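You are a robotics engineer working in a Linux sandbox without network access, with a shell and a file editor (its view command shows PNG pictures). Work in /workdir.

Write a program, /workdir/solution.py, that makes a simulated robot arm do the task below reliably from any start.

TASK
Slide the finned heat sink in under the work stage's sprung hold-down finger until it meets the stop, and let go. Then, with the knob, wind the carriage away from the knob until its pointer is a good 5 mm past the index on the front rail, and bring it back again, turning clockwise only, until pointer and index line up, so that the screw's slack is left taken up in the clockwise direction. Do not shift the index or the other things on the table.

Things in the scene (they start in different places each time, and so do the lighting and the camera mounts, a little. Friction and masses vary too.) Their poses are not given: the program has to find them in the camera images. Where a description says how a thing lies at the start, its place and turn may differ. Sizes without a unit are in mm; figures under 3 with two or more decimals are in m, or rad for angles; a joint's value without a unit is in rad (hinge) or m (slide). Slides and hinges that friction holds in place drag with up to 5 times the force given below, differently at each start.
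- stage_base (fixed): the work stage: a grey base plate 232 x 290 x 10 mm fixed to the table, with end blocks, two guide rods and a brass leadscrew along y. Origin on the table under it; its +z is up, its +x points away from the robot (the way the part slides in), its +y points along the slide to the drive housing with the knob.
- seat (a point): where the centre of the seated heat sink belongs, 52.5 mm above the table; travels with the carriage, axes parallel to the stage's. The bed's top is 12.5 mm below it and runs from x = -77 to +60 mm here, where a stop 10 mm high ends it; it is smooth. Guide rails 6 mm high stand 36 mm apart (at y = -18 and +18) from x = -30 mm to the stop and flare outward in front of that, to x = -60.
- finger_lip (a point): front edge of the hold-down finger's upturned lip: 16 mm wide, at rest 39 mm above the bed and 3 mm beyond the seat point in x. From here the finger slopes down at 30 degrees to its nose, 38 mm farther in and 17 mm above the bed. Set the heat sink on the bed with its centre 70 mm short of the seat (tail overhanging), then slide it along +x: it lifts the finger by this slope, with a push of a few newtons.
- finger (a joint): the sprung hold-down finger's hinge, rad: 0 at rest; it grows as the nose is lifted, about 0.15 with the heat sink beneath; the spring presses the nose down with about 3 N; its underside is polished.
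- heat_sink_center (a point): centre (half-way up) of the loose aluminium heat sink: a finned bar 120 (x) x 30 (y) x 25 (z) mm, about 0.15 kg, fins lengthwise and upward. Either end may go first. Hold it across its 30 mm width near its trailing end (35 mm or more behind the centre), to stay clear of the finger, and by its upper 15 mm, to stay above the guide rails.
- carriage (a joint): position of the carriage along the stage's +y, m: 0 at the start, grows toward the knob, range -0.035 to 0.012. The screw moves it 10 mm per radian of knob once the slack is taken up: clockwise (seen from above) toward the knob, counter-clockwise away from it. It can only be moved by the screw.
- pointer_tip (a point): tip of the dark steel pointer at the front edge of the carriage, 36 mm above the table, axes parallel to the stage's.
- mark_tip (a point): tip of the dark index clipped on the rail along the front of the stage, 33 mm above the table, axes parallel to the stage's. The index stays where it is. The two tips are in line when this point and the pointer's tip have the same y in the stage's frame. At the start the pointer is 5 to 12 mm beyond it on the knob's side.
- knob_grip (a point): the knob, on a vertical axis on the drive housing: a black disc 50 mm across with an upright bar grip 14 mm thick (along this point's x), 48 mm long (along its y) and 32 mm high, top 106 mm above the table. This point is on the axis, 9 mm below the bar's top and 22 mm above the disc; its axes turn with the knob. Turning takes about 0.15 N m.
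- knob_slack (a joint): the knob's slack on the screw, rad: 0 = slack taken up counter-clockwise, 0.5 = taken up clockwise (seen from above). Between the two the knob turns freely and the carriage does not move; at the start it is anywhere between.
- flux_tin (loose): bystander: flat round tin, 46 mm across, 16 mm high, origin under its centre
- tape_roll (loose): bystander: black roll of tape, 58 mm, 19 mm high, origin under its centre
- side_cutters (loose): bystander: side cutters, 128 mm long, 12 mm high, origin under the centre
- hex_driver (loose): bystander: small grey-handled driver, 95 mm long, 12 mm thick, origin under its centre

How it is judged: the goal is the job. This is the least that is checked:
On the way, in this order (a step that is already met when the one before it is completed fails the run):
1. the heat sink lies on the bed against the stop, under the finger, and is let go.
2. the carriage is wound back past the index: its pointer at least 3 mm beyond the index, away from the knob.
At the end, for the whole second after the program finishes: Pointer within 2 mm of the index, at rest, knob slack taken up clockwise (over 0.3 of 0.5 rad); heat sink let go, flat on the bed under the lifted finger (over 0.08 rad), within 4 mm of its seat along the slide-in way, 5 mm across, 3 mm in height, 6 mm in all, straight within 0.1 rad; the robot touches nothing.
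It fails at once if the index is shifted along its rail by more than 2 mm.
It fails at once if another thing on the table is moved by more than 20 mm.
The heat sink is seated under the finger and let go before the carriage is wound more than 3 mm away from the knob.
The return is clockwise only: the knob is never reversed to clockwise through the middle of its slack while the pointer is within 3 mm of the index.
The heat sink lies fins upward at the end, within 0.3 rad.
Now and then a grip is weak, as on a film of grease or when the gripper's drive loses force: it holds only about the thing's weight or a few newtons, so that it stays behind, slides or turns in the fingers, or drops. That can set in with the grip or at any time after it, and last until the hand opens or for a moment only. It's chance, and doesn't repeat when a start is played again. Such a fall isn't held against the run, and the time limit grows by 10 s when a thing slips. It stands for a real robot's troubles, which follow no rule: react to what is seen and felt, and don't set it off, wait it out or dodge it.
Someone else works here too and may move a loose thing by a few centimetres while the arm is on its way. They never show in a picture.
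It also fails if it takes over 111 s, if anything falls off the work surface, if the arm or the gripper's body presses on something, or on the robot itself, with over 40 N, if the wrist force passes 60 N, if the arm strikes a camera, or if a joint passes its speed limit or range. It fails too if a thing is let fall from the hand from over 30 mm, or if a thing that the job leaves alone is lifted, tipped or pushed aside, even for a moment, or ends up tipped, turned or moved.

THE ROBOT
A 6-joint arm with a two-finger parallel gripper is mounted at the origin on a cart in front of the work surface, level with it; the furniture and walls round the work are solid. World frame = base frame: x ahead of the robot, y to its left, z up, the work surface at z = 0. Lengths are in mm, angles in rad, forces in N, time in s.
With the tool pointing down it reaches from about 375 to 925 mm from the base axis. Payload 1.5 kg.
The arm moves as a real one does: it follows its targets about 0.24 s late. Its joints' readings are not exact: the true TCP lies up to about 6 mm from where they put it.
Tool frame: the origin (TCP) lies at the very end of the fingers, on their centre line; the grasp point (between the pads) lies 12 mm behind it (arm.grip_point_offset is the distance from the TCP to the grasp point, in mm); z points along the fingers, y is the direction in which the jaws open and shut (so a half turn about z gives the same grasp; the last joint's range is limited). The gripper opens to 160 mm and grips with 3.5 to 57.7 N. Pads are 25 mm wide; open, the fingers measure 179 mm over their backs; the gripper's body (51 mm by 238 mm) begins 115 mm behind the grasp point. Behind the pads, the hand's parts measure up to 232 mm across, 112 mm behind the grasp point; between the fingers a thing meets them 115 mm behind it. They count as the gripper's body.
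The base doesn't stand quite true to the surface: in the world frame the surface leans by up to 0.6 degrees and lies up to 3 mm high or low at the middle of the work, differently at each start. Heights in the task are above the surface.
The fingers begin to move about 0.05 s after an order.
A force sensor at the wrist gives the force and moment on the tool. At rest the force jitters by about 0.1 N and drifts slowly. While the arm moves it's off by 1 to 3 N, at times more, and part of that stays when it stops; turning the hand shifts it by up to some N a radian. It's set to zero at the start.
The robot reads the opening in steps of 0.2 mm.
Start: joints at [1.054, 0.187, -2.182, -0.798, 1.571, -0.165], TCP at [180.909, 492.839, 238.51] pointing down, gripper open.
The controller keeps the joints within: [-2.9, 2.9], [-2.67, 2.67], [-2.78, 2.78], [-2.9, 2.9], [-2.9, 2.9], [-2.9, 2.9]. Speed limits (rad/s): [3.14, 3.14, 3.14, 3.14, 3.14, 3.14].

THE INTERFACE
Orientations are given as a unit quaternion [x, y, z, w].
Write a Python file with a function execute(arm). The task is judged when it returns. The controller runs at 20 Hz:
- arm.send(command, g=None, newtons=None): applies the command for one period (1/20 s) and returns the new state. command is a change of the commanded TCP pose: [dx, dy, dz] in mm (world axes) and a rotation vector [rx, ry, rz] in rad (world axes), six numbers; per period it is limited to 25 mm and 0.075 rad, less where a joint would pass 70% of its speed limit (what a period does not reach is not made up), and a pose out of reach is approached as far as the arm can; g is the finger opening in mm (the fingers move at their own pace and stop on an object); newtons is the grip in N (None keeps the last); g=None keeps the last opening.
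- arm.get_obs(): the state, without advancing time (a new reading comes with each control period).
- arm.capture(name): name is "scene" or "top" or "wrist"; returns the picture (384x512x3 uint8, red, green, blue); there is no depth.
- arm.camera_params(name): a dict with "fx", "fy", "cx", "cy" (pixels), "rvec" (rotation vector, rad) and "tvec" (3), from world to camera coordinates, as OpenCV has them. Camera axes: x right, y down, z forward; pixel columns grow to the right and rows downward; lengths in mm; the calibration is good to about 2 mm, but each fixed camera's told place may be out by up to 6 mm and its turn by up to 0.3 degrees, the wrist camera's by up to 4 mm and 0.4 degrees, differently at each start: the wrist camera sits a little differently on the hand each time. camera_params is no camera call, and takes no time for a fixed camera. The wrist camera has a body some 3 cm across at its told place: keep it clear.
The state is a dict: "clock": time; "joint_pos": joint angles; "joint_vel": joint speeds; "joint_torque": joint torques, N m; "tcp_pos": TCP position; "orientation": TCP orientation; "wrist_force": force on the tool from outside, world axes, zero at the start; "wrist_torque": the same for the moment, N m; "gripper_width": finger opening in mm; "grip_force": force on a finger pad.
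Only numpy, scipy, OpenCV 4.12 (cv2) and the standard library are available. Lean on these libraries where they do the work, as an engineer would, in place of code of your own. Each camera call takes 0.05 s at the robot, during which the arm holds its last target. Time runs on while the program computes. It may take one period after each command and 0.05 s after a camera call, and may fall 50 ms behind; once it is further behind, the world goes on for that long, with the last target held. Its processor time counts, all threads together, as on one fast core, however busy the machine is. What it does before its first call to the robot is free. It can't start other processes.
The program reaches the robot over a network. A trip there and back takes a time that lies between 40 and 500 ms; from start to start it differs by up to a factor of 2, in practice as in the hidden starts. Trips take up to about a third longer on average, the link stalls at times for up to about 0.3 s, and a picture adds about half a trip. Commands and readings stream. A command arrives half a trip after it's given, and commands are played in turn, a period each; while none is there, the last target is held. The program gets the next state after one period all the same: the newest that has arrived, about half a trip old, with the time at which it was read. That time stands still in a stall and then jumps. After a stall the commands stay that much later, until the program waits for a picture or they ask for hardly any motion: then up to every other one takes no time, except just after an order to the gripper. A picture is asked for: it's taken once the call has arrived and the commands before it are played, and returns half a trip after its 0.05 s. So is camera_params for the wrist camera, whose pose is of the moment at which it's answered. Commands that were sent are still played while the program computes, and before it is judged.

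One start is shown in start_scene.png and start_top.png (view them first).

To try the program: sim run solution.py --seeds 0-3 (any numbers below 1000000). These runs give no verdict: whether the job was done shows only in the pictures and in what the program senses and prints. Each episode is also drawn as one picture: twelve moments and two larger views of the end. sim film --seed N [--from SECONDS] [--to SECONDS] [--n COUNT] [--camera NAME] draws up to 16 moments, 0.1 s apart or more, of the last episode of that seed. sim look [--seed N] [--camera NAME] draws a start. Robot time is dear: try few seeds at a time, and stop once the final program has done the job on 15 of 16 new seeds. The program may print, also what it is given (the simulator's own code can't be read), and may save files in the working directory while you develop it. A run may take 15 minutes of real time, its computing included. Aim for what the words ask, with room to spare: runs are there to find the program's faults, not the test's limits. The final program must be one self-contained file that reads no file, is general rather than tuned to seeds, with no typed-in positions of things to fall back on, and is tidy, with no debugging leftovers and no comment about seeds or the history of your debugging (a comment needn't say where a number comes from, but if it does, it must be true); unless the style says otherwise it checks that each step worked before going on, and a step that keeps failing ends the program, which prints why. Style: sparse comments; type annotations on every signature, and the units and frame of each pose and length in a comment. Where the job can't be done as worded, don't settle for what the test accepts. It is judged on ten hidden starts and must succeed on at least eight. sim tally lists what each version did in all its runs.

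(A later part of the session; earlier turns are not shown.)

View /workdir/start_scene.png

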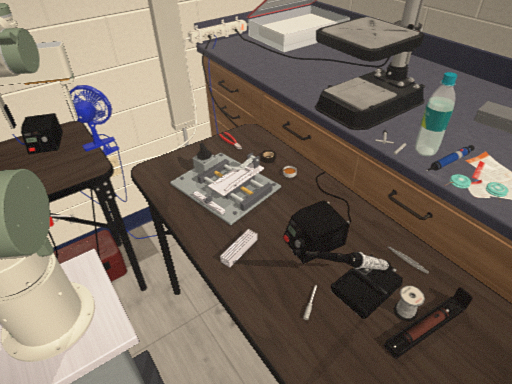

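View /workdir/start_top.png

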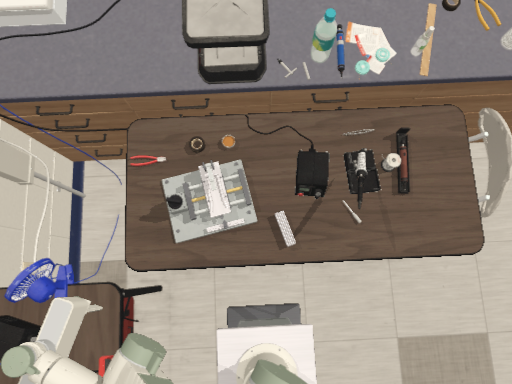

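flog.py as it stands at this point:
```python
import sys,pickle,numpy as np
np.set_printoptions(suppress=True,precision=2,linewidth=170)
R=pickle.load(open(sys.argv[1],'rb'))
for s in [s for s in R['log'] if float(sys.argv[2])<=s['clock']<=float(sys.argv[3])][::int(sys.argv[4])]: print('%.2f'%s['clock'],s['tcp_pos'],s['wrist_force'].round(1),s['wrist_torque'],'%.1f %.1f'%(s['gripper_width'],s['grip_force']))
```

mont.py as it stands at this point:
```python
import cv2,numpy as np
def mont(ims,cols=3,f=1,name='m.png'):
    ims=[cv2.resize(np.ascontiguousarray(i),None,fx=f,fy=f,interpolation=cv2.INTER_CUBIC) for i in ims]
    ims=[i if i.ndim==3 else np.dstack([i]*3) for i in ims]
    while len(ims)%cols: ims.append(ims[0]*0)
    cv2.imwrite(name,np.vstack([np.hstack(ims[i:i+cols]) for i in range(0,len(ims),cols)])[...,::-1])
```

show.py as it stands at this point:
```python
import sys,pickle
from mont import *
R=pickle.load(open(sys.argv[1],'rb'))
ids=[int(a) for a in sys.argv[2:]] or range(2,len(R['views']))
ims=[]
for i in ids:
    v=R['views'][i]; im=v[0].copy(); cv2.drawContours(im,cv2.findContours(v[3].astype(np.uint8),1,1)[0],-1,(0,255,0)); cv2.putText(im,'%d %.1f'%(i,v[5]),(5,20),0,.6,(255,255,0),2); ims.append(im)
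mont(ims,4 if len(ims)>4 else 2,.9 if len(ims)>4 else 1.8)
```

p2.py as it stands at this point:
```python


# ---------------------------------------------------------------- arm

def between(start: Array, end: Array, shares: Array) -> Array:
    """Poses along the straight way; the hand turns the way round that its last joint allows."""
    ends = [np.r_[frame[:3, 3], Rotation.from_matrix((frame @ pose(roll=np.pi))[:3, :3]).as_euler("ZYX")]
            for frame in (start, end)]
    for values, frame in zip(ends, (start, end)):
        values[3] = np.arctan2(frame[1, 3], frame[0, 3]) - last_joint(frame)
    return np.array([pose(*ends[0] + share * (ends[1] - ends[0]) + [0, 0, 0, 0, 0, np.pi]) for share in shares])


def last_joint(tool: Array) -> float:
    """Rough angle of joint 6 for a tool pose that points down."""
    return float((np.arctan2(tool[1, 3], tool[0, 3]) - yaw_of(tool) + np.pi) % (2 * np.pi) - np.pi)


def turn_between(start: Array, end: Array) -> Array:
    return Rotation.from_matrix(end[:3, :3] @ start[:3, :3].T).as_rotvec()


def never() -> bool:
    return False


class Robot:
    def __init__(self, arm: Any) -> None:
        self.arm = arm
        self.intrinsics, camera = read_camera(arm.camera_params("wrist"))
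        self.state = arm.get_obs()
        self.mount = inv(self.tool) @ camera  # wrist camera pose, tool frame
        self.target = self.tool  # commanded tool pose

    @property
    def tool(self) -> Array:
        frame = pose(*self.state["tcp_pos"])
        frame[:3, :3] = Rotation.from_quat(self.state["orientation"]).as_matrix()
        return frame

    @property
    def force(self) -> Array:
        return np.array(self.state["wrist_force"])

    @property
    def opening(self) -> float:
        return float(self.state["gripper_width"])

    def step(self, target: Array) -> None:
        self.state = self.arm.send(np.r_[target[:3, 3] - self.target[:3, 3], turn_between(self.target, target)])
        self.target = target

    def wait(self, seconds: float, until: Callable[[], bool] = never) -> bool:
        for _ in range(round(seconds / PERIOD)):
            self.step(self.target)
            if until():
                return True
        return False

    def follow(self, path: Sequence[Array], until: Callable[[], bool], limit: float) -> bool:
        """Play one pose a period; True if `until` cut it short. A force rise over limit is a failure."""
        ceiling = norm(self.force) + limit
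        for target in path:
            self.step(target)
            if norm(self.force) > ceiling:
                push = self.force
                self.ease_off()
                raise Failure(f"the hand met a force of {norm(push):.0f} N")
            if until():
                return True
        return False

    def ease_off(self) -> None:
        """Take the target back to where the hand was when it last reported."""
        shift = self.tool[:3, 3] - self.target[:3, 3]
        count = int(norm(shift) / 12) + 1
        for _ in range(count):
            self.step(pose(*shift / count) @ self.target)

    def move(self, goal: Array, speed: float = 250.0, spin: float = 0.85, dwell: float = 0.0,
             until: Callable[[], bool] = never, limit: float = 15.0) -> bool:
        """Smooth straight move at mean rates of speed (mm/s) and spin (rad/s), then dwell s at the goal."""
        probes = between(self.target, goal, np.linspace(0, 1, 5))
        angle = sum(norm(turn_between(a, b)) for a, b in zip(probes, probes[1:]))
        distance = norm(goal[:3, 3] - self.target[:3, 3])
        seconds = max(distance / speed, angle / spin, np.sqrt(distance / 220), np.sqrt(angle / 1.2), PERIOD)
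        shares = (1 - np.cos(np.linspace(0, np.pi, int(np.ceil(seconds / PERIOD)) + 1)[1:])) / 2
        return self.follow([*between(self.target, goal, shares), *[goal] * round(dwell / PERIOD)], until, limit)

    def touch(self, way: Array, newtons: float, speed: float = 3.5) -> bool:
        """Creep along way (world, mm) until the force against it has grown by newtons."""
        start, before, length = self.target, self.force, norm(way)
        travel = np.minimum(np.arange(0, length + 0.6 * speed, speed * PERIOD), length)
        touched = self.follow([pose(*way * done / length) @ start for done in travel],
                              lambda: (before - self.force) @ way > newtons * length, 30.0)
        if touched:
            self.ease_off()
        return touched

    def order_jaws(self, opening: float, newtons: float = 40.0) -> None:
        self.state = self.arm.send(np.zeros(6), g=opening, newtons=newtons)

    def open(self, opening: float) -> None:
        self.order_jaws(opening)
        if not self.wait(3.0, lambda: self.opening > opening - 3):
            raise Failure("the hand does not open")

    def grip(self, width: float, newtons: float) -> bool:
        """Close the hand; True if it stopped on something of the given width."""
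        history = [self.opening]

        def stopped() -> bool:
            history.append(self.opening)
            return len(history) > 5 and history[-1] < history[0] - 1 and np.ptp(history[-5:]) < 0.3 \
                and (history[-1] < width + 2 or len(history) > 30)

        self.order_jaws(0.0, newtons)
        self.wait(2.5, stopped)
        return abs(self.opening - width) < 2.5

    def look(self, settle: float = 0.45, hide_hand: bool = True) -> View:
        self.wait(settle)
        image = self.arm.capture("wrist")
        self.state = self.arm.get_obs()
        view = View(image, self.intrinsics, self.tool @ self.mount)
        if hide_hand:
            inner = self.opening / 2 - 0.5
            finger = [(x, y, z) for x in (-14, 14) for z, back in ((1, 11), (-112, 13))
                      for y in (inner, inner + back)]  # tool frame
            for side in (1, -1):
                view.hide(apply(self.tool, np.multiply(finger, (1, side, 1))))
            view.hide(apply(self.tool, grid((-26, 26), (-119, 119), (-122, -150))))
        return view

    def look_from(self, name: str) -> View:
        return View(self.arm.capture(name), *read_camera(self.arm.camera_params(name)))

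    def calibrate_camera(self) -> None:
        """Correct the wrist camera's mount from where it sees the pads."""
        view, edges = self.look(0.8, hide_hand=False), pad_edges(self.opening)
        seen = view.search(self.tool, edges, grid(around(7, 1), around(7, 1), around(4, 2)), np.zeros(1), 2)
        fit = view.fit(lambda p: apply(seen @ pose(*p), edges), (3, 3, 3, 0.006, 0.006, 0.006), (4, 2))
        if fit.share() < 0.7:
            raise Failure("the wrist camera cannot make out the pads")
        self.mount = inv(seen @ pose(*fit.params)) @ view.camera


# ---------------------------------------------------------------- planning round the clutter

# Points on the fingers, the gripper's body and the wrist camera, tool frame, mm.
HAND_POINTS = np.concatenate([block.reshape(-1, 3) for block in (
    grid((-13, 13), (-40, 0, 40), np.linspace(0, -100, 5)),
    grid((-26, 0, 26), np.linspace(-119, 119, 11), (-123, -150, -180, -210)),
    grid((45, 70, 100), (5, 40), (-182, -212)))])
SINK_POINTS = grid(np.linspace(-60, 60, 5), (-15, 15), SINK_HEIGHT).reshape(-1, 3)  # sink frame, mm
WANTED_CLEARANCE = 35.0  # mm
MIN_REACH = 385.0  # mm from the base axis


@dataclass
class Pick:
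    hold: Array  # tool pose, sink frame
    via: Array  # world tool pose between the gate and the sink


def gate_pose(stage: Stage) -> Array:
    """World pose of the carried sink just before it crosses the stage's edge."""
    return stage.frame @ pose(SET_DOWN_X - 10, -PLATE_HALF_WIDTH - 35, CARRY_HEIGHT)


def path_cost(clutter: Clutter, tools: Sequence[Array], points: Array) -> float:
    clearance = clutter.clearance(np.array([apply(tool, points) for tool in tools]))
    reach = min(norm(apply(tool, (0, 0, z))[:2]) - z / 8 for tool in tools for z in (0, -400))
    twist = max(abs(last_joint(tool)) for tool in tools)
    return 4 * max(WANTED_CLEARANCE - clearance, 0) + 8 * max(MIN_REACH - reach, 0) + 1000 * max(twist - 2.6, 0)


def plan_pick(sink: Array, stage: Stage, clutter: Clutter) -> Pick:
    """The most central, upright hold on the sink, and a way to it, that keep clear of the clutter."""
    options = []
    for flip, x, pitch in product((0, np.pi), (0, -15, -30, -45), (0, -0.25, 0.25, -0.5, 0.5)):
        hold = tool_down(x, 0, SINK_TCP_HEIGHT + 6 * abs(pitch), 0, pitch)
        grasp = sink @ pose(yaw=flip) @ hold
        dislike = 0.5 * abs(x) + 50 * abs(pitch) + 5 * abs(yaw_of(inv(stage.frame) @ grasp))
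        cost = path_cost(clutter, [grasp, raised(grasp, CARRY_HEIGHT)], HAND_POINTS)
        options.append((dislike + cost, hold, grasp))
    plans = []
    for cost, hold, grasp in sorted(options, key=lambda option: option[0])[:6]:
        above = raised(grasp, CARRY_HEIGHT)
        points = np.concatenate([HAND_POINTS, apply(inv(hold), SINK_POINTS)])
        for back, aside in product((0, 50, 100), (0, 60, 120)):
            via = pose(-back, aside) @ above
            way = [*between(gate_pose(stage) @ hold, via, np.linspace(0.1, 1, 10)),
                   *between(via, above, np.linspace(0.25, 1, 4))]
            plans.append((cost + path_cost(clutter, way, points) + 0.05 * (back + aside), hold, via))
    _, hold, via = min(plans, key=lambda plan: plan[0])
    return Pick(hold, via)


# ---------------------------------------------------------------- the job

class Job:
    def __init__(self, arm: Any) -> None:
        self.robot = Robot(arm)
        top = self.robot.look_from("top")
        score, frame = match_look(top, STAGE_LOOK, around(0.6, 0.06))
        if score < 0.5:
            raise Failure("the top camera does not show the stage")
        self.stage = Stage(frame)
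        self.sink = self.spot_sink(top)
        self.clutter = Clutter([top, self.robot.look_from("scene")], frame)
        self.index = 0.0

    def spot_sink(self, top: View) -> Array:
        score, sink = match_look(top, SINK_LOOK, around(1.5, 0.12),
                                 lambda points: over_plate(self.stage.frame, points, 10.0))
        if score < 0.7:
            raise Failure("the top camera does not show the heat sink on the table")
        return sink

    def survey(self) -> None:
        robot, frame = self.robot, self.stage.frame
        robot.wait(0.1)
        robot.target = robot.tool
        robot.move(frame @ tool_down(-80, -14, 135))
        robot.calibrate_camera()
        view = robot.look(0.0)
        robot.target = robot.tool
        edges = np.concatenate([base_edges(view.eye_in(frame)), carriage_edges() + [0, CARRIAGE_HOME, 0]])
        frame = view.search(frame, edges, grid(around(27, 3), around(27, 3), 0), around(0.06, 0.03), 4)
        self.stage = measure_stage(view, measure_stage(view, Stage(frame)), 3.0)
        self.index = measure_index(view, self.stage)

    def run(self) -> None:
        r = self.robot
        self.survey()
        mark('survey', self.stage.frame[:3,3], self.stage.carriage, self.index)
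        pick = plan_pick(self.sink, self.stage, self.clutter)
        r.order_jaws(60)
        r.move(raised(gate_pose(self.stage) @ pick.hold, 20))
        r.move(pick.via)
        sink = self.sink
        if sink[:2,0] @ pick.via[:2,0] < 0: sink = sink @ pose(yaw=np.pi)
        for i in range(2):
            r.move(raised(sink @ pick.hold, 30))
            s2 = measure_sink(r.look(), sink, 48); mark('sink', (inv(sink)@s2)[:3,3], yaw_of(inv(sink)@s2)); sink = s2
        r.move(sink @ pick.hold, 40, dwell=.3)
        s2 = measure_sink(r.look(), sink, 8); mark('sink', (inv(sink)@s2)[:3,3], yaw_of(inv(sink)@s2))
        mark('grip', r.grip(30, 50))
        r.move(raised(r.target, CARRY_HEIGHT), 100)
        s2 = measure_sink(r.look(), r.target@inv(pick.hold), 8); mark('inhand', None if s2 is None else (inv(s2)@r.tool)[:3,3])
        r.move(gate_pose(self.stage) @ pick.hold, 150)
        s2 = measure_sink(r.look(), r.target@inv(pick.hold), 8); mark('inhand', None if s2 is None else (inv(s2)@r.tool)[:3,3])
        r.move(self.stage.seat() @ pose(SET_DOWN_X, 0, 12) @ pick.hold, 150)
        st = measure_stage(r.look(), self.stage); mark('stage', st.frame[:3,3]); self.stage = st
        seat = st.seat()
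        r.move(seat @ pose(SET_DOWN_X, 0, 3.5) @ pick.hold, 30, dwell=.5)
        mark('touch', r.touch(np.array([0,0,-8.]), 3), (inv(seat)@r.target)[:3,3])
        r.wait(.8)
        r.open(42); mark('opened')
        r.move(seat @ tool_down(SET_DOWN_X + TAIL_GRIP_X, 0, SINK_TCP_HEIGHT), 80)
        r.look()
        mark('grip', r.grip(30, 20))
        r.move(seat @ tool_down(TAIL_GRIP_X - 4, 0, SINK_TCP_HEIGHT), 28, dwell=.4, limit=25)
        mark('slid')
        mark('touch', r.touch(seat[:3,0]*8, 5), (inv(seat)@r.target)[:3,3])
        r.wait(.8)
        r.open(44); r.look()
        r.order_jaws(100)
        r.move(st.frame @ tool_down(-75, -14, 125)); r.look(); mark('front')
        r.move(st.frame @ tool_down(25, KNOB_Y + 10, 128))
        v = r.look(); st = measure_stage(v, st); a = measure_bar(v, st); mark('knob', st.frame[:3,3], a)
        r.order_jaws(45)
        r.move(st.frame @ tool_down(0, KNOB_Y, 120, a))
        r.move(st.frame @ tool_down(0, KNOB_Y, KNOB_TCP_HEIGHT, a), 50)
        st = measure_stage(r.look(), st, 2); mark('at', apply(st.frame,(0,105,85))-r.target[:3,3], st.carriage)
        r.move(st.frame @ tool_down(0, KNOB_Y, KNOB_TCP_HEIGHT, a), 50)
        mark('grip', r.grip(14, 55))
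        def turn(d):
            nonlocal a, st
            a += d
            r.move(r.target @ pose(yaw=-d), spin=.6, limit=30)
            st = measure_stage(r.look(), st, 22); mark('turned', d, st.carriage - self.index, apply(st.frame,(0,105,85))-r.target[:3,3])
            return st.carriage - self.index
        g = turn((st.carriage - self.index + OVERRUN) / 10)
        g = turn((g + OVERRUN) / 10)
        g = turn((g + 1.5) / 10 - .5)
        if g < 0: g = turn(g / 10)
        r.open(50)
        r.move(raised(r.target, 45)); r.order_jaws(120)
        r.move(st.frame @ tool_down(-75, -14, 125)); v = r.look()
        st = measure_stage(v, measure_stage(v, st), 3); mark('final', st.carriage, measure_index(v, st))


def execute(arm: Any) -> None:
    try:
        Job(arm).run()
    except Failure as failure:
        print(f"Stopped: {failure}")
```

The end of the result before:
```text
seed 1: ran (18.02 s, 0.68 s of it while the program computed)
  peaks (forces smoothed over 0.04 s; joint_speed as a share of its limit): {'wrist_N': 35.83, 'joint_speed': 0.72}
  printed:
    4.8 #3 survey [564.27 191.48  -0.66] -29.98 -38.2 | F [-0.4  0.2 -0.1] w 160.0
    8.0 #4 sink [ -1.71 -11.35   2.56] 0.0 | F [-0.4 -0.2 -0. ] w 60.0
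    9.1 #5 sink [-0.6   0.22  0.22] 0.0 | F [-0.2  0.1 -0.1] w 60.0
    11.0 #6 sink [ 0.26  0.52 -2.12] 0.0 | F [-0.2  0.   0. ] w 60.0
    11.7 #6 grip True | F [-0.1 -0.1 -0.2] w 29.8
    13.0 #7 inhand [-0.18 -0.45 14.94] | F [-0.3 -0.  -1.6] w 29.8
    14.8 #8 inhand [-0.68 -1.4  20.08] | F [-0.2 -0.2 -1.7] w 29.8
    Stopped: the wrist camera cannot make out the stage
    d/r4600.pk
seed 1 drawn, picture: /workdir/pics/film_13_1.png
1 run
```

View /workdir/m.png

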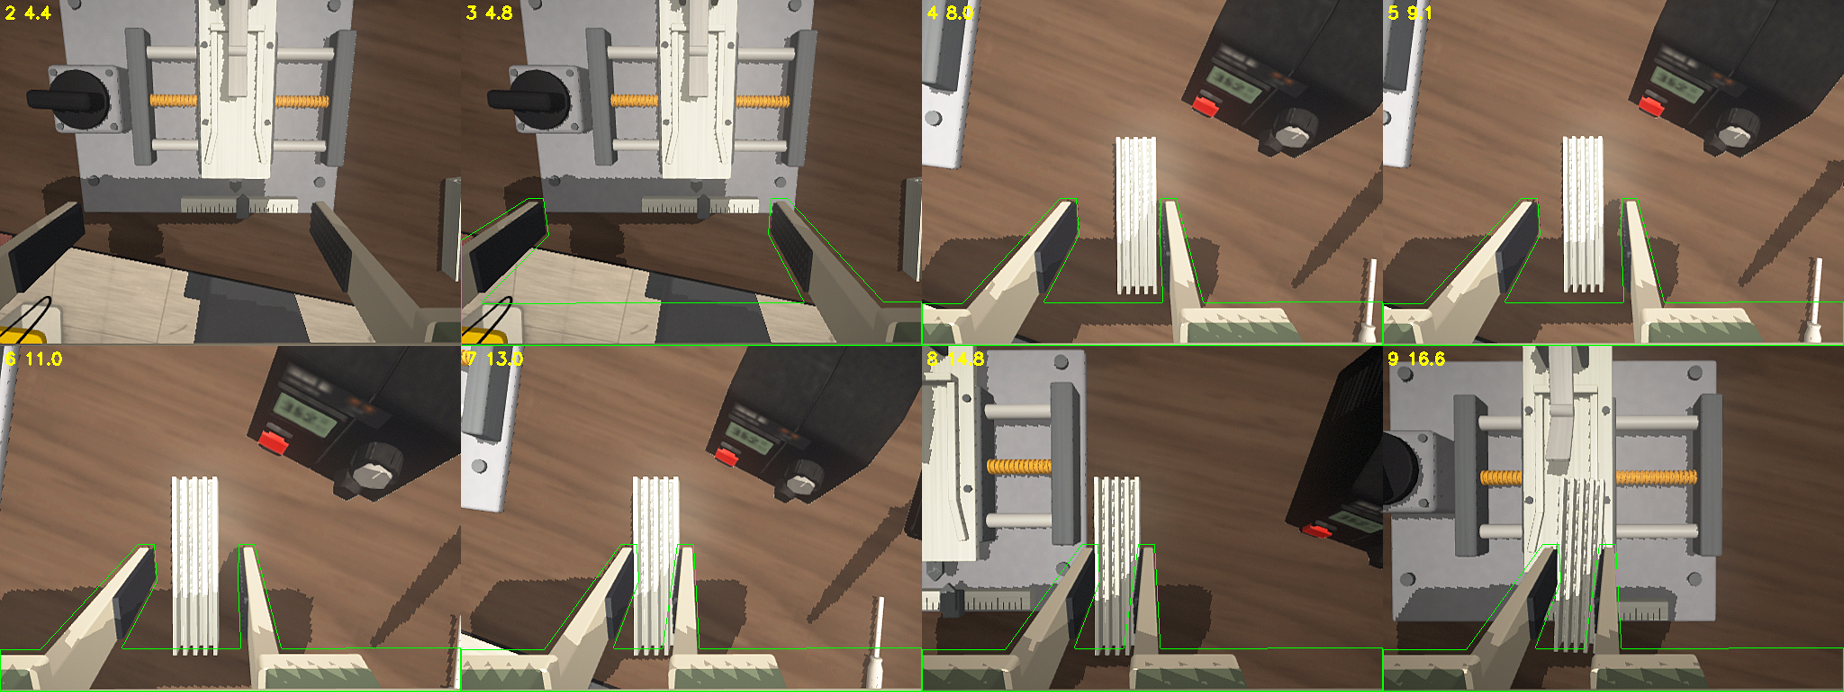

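```bash
cd /workdir; python3 flog.py d/r4600.pk 10.5 18 3; python3 -c "
import pickle,numpy as np
R=pickle.load(open('d/r4600.pk','rb'))
for s in R['log'][:130:3]: print(s['clock'],s['tcp_pos'].round(),s['joint_vel'].round(2))"
```

```text
10.53 [ 489.95 -131.26   16.36] [-0.1 -0.1 -0.2] [-0.13  0.32  0.  ] 60.0 0.0
11.05 [ 489.79 -131.22   15.83] [-0.2  0.1 -0. ] [-0.14  0.32  0.  ] 60.0 0.0
11.21 [ 489.8  -131.17   15.8 ] [-0.2 -0.1  0.1] [-0.13  0.31 -0.01] 60.0 0.0
11.37 [ 489.79 -131.19   15.8 ] [-0.2 -0.  -0. ] [-0.13  0.32  0.  ] 47.4 0.0
11.50 [ 489.78 -131.19   15.78] [-0.2  0.1 -0. ] [-0.14  0.31  0.01] 29.8 50.0
11.67 [ 489.79 -131.19   15.77] [-0.1 -0.1 -0.2] [-0.14  0.31 -0.01] 29.8 50.0
11.82 [ 489.81 -131.18   15.84] [-0.2 -0.  -0.1] [-0.14  0.31 -0.  ] 29.8 50.0
11.95 [ 489.78 -131.2    15.79] [-0.3 -0.   0. ] [-0.13  0.31  0.  ] 29.8 50.0
12.12 [ 489.41 -131.17   16.87] [-0.1  0.1 -2.8] [-0.18  0.43  0.  ] 29.8 50.0
12.27 [ 489.38 -131.1    28.22] [-0.3  0.4 -2.6] [-0.18  0.44  0.  ] 29.8 50.0
12.42 [ 490.24 -131.58   46.52] [-0.5 -0.4 -0.9] [-0.17  0.4  -0.  ] 29.8 50.0
12.56 [ 490.88 -131.88   60.75] [ 0.  -0.1 -0.6] [-0.15  0.39  0.  ] 29.8 50.0
13.09 [ 489.56 -131.08   67.18] [-0.2  0.1 -1.8] [-0.18  0.41 -0.01] 29.8 50.0
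13.22 [ 489.69 -131.12   67.52] [-0.3 -0.1 -1.8] [-0.17  0.41  0.01] 29.8 50.0
13.39 [ 489.65 -131.13   67.56] [-0.4 -0.2 -1.8] [-0.2   0.41 -0.  ] 29.8 50.0
13.53 [ 491.75 -126.46   68.21] [-0.6 -0.7 -1.5] [-0.23  0.41 -0.02] 29.8 50.0
13.68 [ 496.03 -111.57   67.39] [-0.1 -1.1 -2. ] [-0.22  0.43 -0.01] 29.8 50.0
13.84 [503.41 -87.04  66.34] [-0.2 -0.7 -2.4] [-0.2   0.42 -0.01] 29.8 50.0
13.98 [512.17 -59.84  65.48] [-0.3  0.3 -1.2] [-0.13  0.41  0.  ] 29.8 50.0
14.14 [521.2  -30.75  64.69] [-0.1  0.6 -1.5] [-0.07  0.39  0.02] 29.8 50.0
14.29 [527.37 -11.53  64.82] [-0.1  1.2 -1.2] [-0.03  0.4   0.02] 29.8 50.0
14.44 [529.8   -4.    64.54] [-0.5  0.4 -2.2] [-0.08  0.4   0.01] 29.8 50.0
14.95 [531.37  -0.96  64.44] [-0.4 -0.1 -1.7] [-0.11  0.42 -0.  ] 29.8 50.0
15.08 [531.41  -0.77  64.42] [-0.4 -0.2 -1.6] [-0.12  0.41 -0.01] 29.8 50.0
15.25 [531.31   1.33  64.25] [-0.3 -0.8 -2.2] [-0.2   0.42 -0.02] 29.8 50.0
15.38 [530.33  10.12  64.62] [ 0.4 -1.6 -1.9] [-0.21  0.4  -0.02] 29.8 50.0
15.53 [526.38  32.97  64.3 ] [-0.6 -0.2 -2. ] [-0.15  0.42 -0.01] 29.5 50.0
15.70 [521.27  66.22  64.28] [-0.6 -0.9 -2.4] [-0.13  0.41 -0.  ] 29.5 50.0
15.83 [516.89  92.17  64.29] [-0.2 -0.4 -1.9] [-0.14  0.41  0.  ] 29.5 50.0
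16.00 [513.8  104.56  64.86] [  2.7 -25.    0.4] [-6.3  -0.45 -1.67] 29.5 50.1
16.15 [511.61 119.53  65.5 ] [ -1.  -32.3   5.5] [-5.08 -0.43 -1.27] 29.5 50.1
1.3167 [178. 488. 234.] [ 0. -0.  0. -0. -0.  0.]
1.4667 [178. 488. 234.] [ 0. -0.  0.  0.  0.  0.]
1.6417 [178. 488. 234.] [-0.  0.  0.  0. -0.  0.]
1.75 [178. 488. 234.] [-0.01 -0.   -0.    0.    0.01 -0.  ]
1.9417 [185. 486. 235.] [-0.16 -0.03 -0.11 -0.11  0.    0.03]
2.0917 [199. 473. 232.] [-0.32 -0.05 -0.22 -0.19  0.    0.04]
2.2417 [220. 452. 226.] [-0.47 -0.04 -0.3  -0.27 -0.    0.05]
2.375 [245. 427. 218.] [-0.6   0.   -0.31 -0.33 -0.    0.04]
2.5417 [282. 390. 207.] [-0.69  0.09 -0.27 -0.36  0.    0.03]
2.6917 [318. 353. 196.] [-0.76  0.19 -0.18 -0.38 -0.    0.03]
2.8333 [354. 317. 184.] [-0.75  0.27 -0.07 -0.35 -0.    0.05]
2.9833 [390. 278. 172.] [-0.69  0.32  0.02 -0.29 -0.01  0.07]
3.1333 [423. 243. 161.] [-0.57  0.31  0.13 -0.2  -0.    0.09]
3.2833 [450. 213. 152.] [-0.43  0.27  0.15 -0.12 -0.    0.09]
3.4333 [470. 191. 145.] [-0.27  0.18  0.13 -0.06 -0.    0.07]
3.5833 [482. 179. 142.] [-0.11  0.08  0.06 -0.03  0.    0.04]
3.7333 [486. 175. 141.] [-0.03  0.03  0.02 -0.01  0.    0.01]
3.8833 [488. 174. 140.] [-0.01  0.01  0.01 -0.    0.    0.  ]
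4.0417 [488. 173. 140.] [-0.01  0.    0.   -0.    0.    0.  ]
5.025 [489. 172. 140.] [-0.  0. -0.  0. -0. -0.]
5.1667 [489. 172. 140.] [-0.  0.  0.  0.  0.  0.]
5.325 [491. 171. 140.] [-0.08  0.04 -0.06 -0.19  0.   -0.08]
5.475 [493. 160. 137.] [-0.24  0.17 -0.19 -0.51  0.03 -0.24]
5.6167 [499. 140. 130.] [-0.4   0.31 -0.25 -0.81  0.07 -0.39]
5.775 [509. 104. 118.] [-0.57  0.51 -0.25 -1.05  0.14 -0.53]
5.925 [519.  66. 105.] [-0.58  0.56 -0.15 -0.97  0.18 -0.53]
6.075 [526.  31.  93.] [-0.45  0.44 -0.05 -0.68  0.16 -0.39]
6.2 [530.  12.  87.] [-0.25  0.24 -0.02 -0.38  0.1  -0.24]
6.375 [529.  -3.  85.] [-0.23  0.1  -0.17 -0.29  0.09 -0.33]
6.525 [517. -21.  82.] [-0.42  0.14 -0.29 -0.39  0.13 -0.57]
6.6667 [499. -46.  77.] [-0.58  0.19 -0.34 -0.43  0.15 -0.76]
6.8167 [476. -77.  72.] [-0.6   0.18 -0.3  -0.36  0.14 -0.78]
6.975 [ 456. -103.   68.] [-0.42  0.12 -0.18 -0.21  0.09 -0.54]
7.125 [ 446. -116.   65.] [-0.14  0.05 -0.   -0.01  0.04 -0.2 ]
7.275 [ 450. -119.   61.] [ 0.06  0.06  0.27  0.22 -0.02  0.01]
7.425 [ 466. -120.   54.] [ 0.13  0.08  0.37  0.26 -0.02  0.11]
7.575 [ 480. -120.   47.] [ 0.07  0.04  0.19  0.15 -0.01  0.07]
8.1083 [ 488. -120.   43.] [0.   0.   0.01 0.   0.   0.  ]
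8.25 [ 488. -120.   43.] [ 0.  0.  0.  0. -0.  0.]
8.4417 [ 488. -120.   43.] [-0.   -0.    0.02  0.06  0.   -0.03]
8.5917 [ 489. -124.   43.] [-0.07 -0.07  0.06  0.12  0.01 -0.07]
8.7167 [ 490. -128.   45.] [-0.04 -0.04  0.03  0.07  0.01 -0.04]
9.225 [ 490. -131.   45.] [-0. -0.  0.  0.  0. -0.]
9.375 [ 490. -131.   46.] [-0. -0.  0. -0. -0.  0.]
```

```bash
cd /workdir; cat p1.py p2.py > sol.py; cat > u.py <<'E'
from sol import *
from mont import *
import pickle
np.set_printoptions(suppress=True,precision=2,linewidth=170)
def load(f): return pickle.load(open(f,'rb'))
def V(R,i):
    im,K,c,h,tool,t,w=R['views'][i]; v=View(im,K,c); v.grey[h]=np.nan; v.tool=tool; return v
def ov(v,edges,box,f=5):
    x,y,w,h=box
    im=cv2.resize(v.rgb.astype(np.uint8)[y:y+h,x:x+w],None,fx=f,fy=f,interpolation=cv2.INTER_CUBIC)
    if edges is not None:
      for a,b in (((v.project(edges)-[x,y]+.5)*f-.5)*16).round().astype(int): cv2.line(im,tuple(a),tuple(b),(255,0,0),1,cv2.LINE_AA,4)
    return im
E
python3 -c "
from u import *
R=load('d/r4600.pk');ims=[]
for i in (5,6,8):
    v=V(R,i); g=pose(490,-131,0,.63) if i<7 else pose(*v.tool[:2,3],50,yaw_of(v.tool))
    for k in range(3): g=measure_sink(v,g,20); print(i,g[:3,3],yaw_of(g),v.eye_in(g))
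    ims.append(ov(v,apply(g,sink_edges(v.eye_in(g))),(170,135,110,220)))
mont(ims,3)"
```

View /workdir/m.png

```text
5 [ 489.75 -131.23    2.75] 0.36524252977675764 [ 34.83 -25.49 255.41]
5 [ 489.75 -131.23    2.77] 0.364898752636428 [ 34.84 -25.48 255.39]
5 [ 489.76 -131.23    2.77] 0.364900371463265 [ 34.84 -25.48 255.39]
6 [ 489.82 -130.62    0.51] 0.3663871651653026 [ 33.97 -25.97 228.07]
6 [ 489.82 -130.64    0.6 ] 0.3664077744183827 [ 33.98 -25.95 227.99]
6 [ 489.82 -130.63    0.55] 0.3662789602363266 [ 33.98 -25.96 228.04]
8 [531.63   0.3   43.72] 0.22596037264020252 [ 35.08 -27.42 233.14]
8 [531.67   0.4   43.16] 0.2256406089277377 [ 35.02 -27.49 233.69]
8 [531.68   0.42  43.08] 0.22556829094103242 [ 35.01 -27.5  233.78]
```

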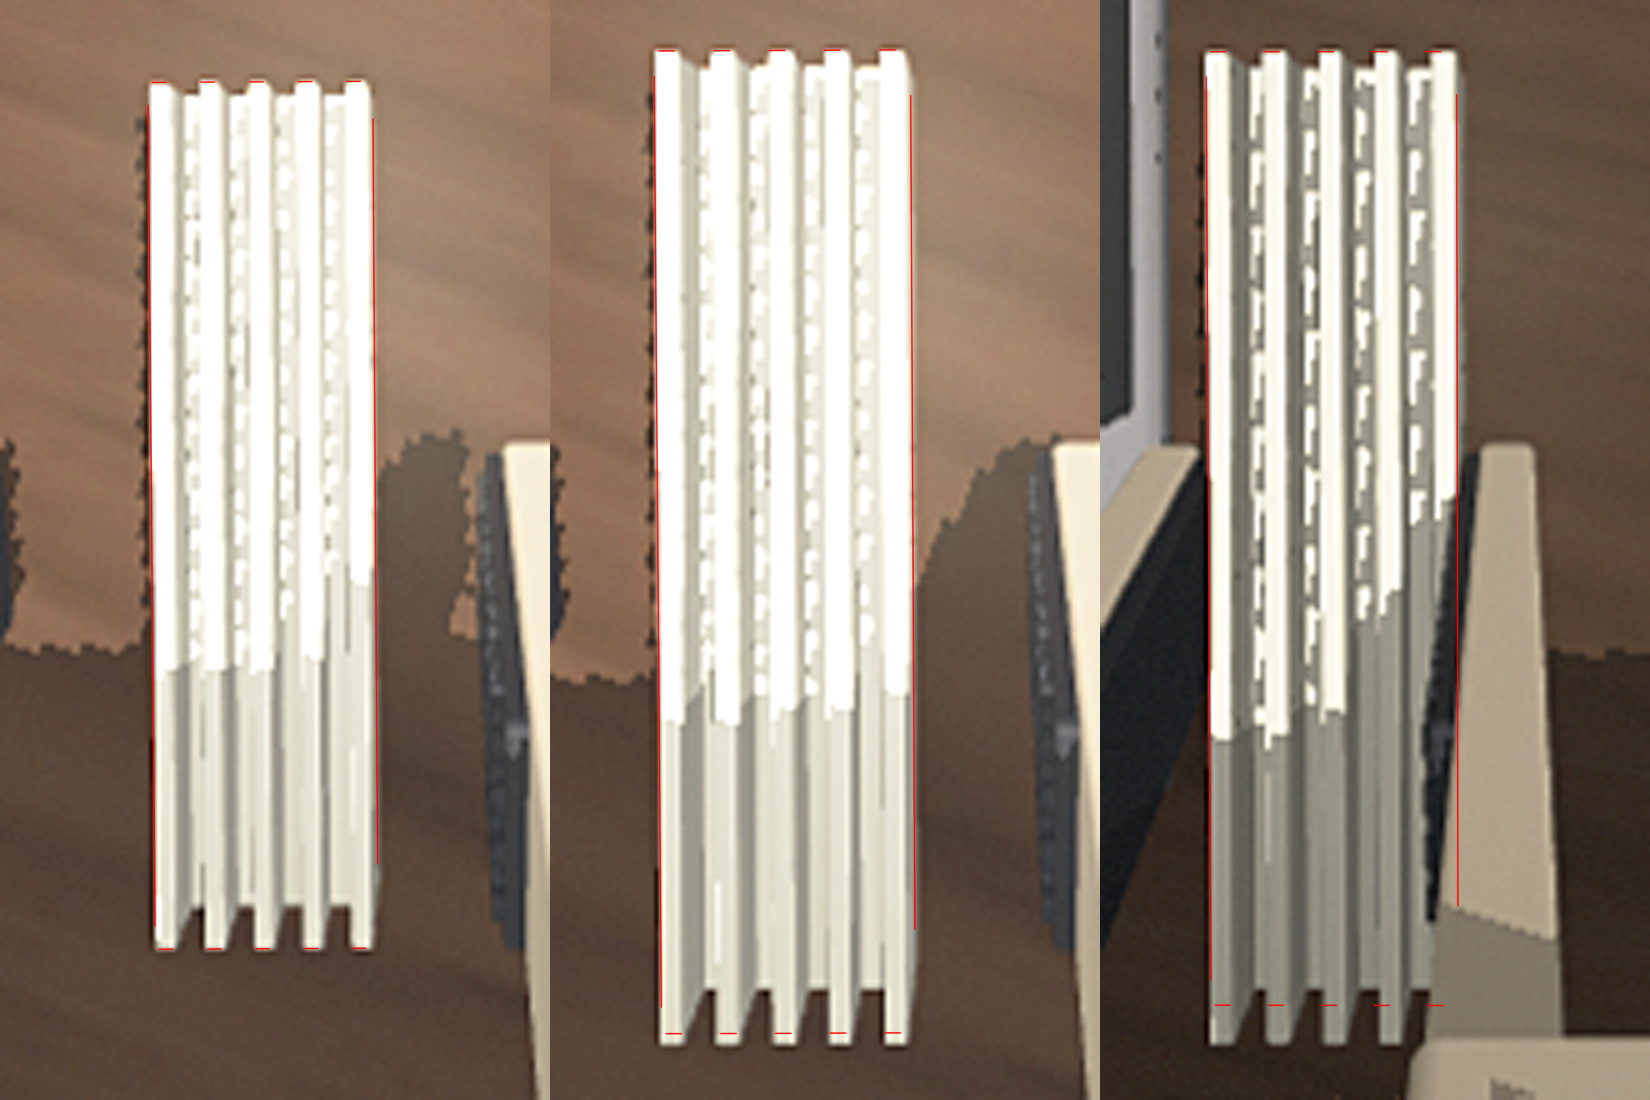

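```bash
cd /workdir; python3 -c "
from u import *
R=load('d/r4600.pk');ims=[]
st=Stage(pose(564.27,191.48,-.66,.22))
for i in (3,8,9):
    v=V(R,i); fr=st.frame; E=np.concatenate([base_edges(v.eye_in(fr)),carriage_edges()+[0,-30,0]])
    f=v.fit(lambda p:apply(fr@pose(*p),E),(9,9,9,.03,.02,.02),(14,7,4,2)); g=fr@pose(*f.params); print(i,g[:3,3],Rotation.from_matrix(g[:3,:3]).as_euler('ZYX')*1000,f.share(),(inv(g)@v.tool)[:3,3]); 
    if i==3: st=Stage(g)
    ims.append(ov(v,apply(g,E),(0,0,330,384),2))
mont(ims,3)"; python3 flog.py d/r4600.pk 15.8 18 1; sim film --seed 1 --from 15.6 --to 16.4 --n 6 --camera wrist
```

View /workdir/m.png

```text
3 [564.27 191.49  -0.66] [228.76   7.08   2.26] 0.9878048780487805 [-79.06  -1.08 139.83]
8 [564.2  191.14  -0.18] [219.6   -8.59  -6.75] 0.9285714285714286 [ -73.53 -181.12   64.04]
9 [564.65 191.24  -0.89] [228.32   8.32   0.61] 0.5168539325842697 [-65.98 -30.02  65.73]
15.83 [516.89  92.17  64.29] [-0.2 -0.4 -1.9] [-0.14  0.41  0.  ] 29.5 50.0
15.90 [514.77 102.27  64.26] [ 0.9 -2.5 -2.4] [-1.02 -0.02 -0.36] 29.5 50.0
15.95 [514.17 103.19  64.61] [  2.5 -15.4  -1.1] [-4.04 -0.31 -1.08] 29.5 50.0
16.00 [513.8  104.56  64.86] [  2.7 -25.    0.4] [-6.3  -0.45 -1.67] 29.5 50.1
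16.05 [513.17 107.45  65.09] [  2.  -29.7  -0.1] [-7.77 -0.34 -2.06] 29.5 50.1
16.10 [512.43 111.02  65.19] [  0.7 -32.7   0.7] [-8.45 -0.12 -2.23] 29.5 50.1
16.15 [511.61 119.53  65.5 ] [ -1.  -32.3   5.5] [-5.08 -0.43 -1.27] 29.5 50.1
16.18 [512.6  124.66  66.77] [  2.3 -22.1   6.8] [-5.9  -0.54 -2.17] 29.8 50.4
16.25 [510.3  139.37  66.09] [-0.1  9.3 -3. ] [1.5  0.38 0.21] 29.8 49.0
picture: /workdir/pics/part_0_1.png
```

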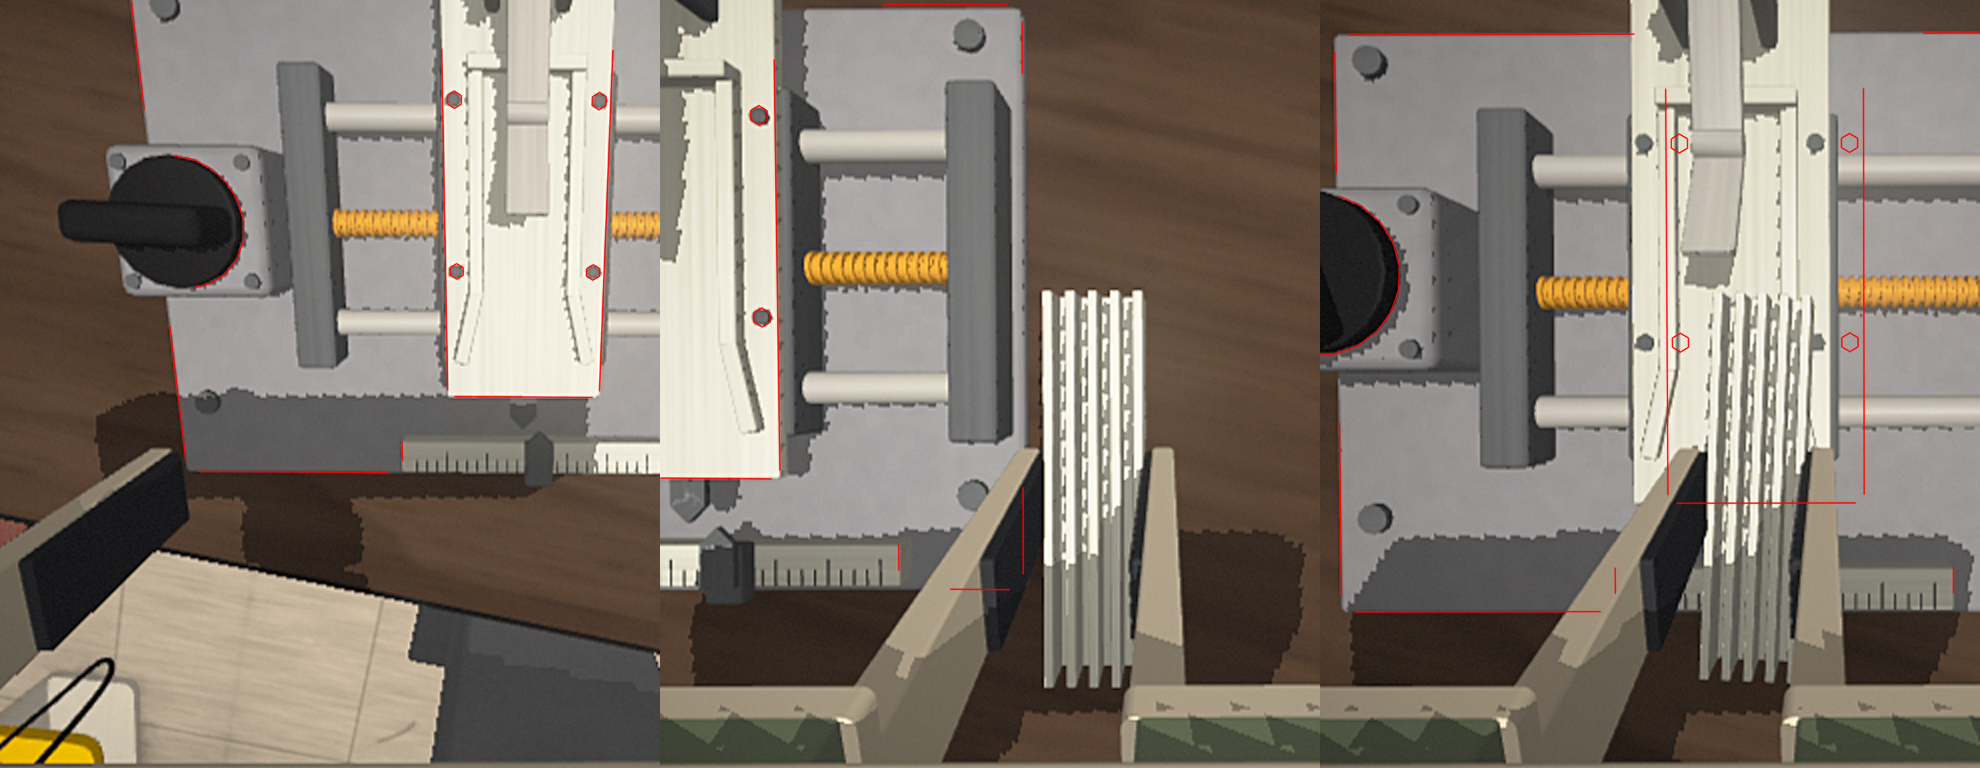

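```bash
cd /workdir; sim film --seed 1 --from 15.1 --to 16.1 --n 6 --camera wrist | tee o; cp $(cut -d' ' -f2 o) m.png; python3 flog.py d/r4600.pk 15.2 15.9 1
```

View /workdir/m.png

```text
picture: /workdir/pics/part_1_1.png
15.25 [531.31   1.33  64.25] [-0.3 -0.8 -2.2] [-0.2   0.42 -0.02] 29.8 50.0
15.30 [531.27   3.85  64.46] [-0.3 -0.7 -2. ] [-0.2   0.38 -0.03] 29.8 50.0
15.34 [530.89   6.87  64.62] [-0.  -1.4 -2. ] [-0.21  0.39 -0.03] 29.8 50.0
15.38 [530.33  10.12  64.62] [ 0.4 -1.6 -1.9] [-0.21  0.4  -0.02] 29.8 50.0
15.44 [528.89  18.31  64.55] [-0.2 -1.2 -0.8] [-0.18  0.37 -0.01] 30.0 12.4
15.49 [527.52  25.78  64.38] [-0.4 -1.2 -2.2] [-0.21  0.44 -0.02] 29.5 50.0
15.53 [526.38  32.97  64.3 ] [-0.6 -0.2 -2. ] [-0.15  0.42 -0.01] 29.5 50.0
15.53 [526.38  32.97  64.3 ] [-0.6 -0.2 -2. ] [-0.15  0.42 -0.01] 29.5 50.0
15.64 [523.23  53.89  64.33] [-0.8 -0.6 -2.1] [-0.14  0.41 -0.01] 29.5 50.0
15.70 [521.27  66.22  64.28] [-0.6 -0.9 -2.4] [-0.13  0.41 -0.  ] 29.5 50.0
15.75 [519.57  76.99  64.31] [-0.4  1.2 -2.7] [-0.06  0.41  0.02] 29.5 50.0
15.79 [518.13  85.29  64.29] [-0.4  1.5 -2.1] [0.02 0.43 0.04] 29.5 50.0
15.83 [516.89  92.17  64.29] [-0.2 -0.4 -1.9] [-0.14  0.41  0.  ] 29.5 50.0
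15.90 [514.77 102.27  64.26] [ 0.9 -2.5 -2.4] [-1.02 -0.02 -0.36] 29.5 50.0
```

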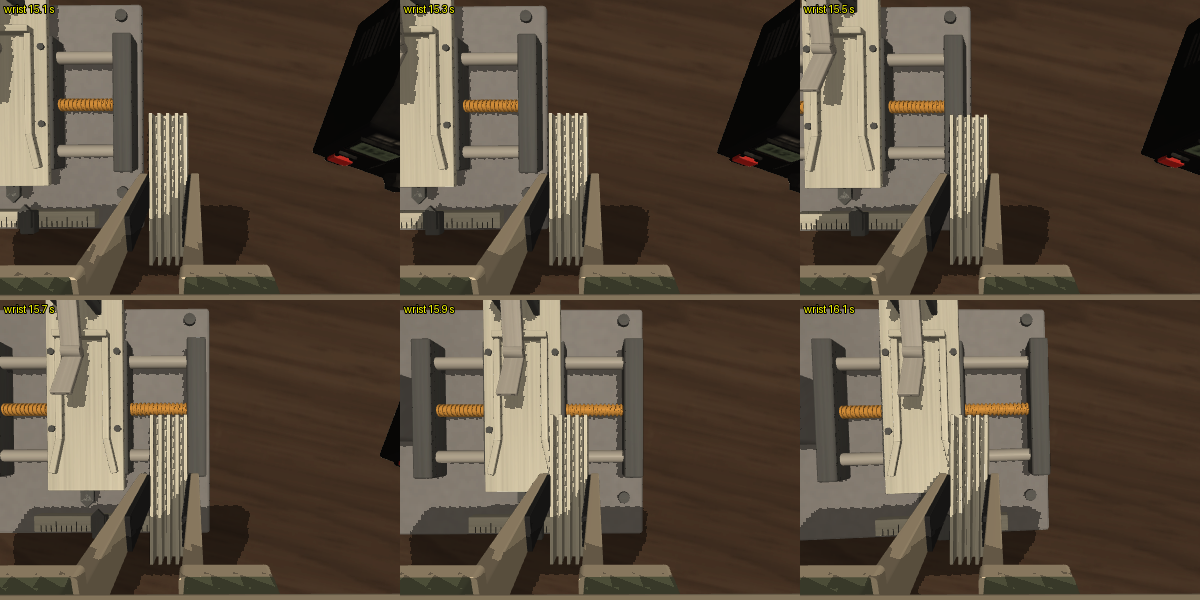

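```bash
cd /workdir; sed -i 's/^CARRY_HEIGHT = .*/CARRY_HEIGHT = BED_TOP + 23.0/; s/^SINK_TCP_HEIGHT = .*/SINK_TCP_HEIGHT = 10.5/; s/^FIN_PITCH = .*/FIN_PITCH = 6.75/' p1.py; python3 - <<'E'
s=open('p2.py').read()
a=s.index("            finger = [(x, y, z)"); b=s.index("        return view\n")
s=s[:a]+'''            finger = np.array([(x, y, z) for x in (-14, 14) for z, back in ((1, 11), (-122, 14))
                               for y in (inner, inner + back)])  # tool frame
            root = grid((-22, 22), (inner, inner + 60), (-122, -140))
            for part, side in product((finger, root), (1, -1)):
                view.hide(apply(self.tool, part * (1, side, 1)))
'''+s[b:]
s=s.replace("pose(SET_DOWN_X, 0, 12)","pose(SET_DOWN_X, 0, 23)").replace("        r.move(seat @ pose(SET_DOWN_X, 0, 3.5) @ pick.hold, 30, dwell=.5)\n","        r.move(seat @ pose(SET_DOWN_X, 0, 18) @ pick.hold, 30)\n").replace("r.touch(np.array([0,0,-8.]), 3)","r.touch(np.array([0,0,-25.]), 3, 8)").replace("seat[:3,0]*8, 5)","seat[:3,0]*16, 5, 6)").replace("-PLATE_HALF_WIDTH - 35","-PLATE_HALF_WIDTH - 45").replace("mark('grip', r.grip(30, 20))","mark('grip', r.grip(30, 35))")
open('p2.py','w').write(s)
E
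cat p1.py p2.py > sol.py; cat sol.py hook.py > dev.py; sim run dev.py --seeds 1 | tee out.txt; python3 show.py $(grep -o 'd/r[0-9]*.pk' out.txt) 8 9 10 11 12 13 14 15 16 17 18 19
```

View /workdir/m.png

```text
seed 1: ran (48.78 s, 0.76 s of it while the program computed)
  peaks (forces smoothed over 0.04 s; joint_speed as a share of its limit): {'wrist_N': 32.89, 'joint_speed': 0.47}
  printed:
    4.8 #3 survey [564.3  191.52  -0.63] -29.96 -38.19 | F [-0.4  0.2 -0.1] w 160.0
    7.8 #4 sink [ -2.37 -11.18   2.27] 0.0 | F [-0.3  0.1  0.1] w 60.0
    8.9 #5 sink [0.03 0.13 0.61] -0.0 | F [-0.5  0.  -0.2] w 60.0
    10.8 #6 sink [-0.14  0.26 -0.55] 0.01 | F [-0.3  0.  -0. ] w 60.0
    11.5 #6 grip True | F [-0.2  0.1 -0.1] w 29.8
    13.0 #7 inhand [-0.01 -0.02 12.34] | F [-0.2  0.  -1.7] w 29.8
    14.7 #8 inhand [ 0.14 -0.67 12.76] | F [-0.3 -0.2 -1.8] w 29.8
    16.6 #9 stage [564.35 192.    -0.82] | F [-0.3 -0.1 -1.8] w 29.8
    19.4 #9 touch True [-65.04  -0.03  14.96] | F [-1.3 -0.2  3.8] w 29.8
    20.6 #9 opened | F [-0.5 -0.2  0.3] w 40.4
    22.6 #10 grip True | F [-0.2  0.1 -0.5] w 29.8
    25.2 #10 slid | F [-2.6 -0.6  4.3] w 29.8
    26.3 #10 touch True [-45.11   0.03  10.54] | F [-9.9 -2.2 13.9] w 29.8
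    29.8 #12 front | F [-0.2 -0.2 -0.1] w 99.9
    31.5 #13 knob [566.48 191.45   0.42] -1.54 | F [-0.2 -0.1 -0.1] w 99.9
    35.0 #14 at [-0.4  -0.16 -1.3 ] -30.33 | F [-0.4  0.2  0.2] w 45.0
    35.7 #14 grip True | F [-2.   0.6  2.3] w 13.8
    39.1 #15 turned 1.54 -7.65 [-0.   -0.18  0.97] | F [-5.3 -0.9  8.9] w 13.8
    40.1 #16 turned -0.01 -7.69 [-0.02 -0.19  0.91] | F [-5.4 -0.9  8.8] w 13.8
    42.8 #17 turned -1.12 -1.34 [-0.11 -0.21  0.57] | F [-3.6  0.6  6.1] w 13.8
    43.9 #18 turned -0.13 -0.12 [-0.09  0.02  0.37] | F [-3.1  0.8  6. ] w 13.8
    47.3 #19 final -37.82 -37.96 | F [-0.3  0.   0.1] w 120.0
    d/r4600.pk
seed 1 drawn, picture: /workdir/pics/film_14_1.png
1 run
```

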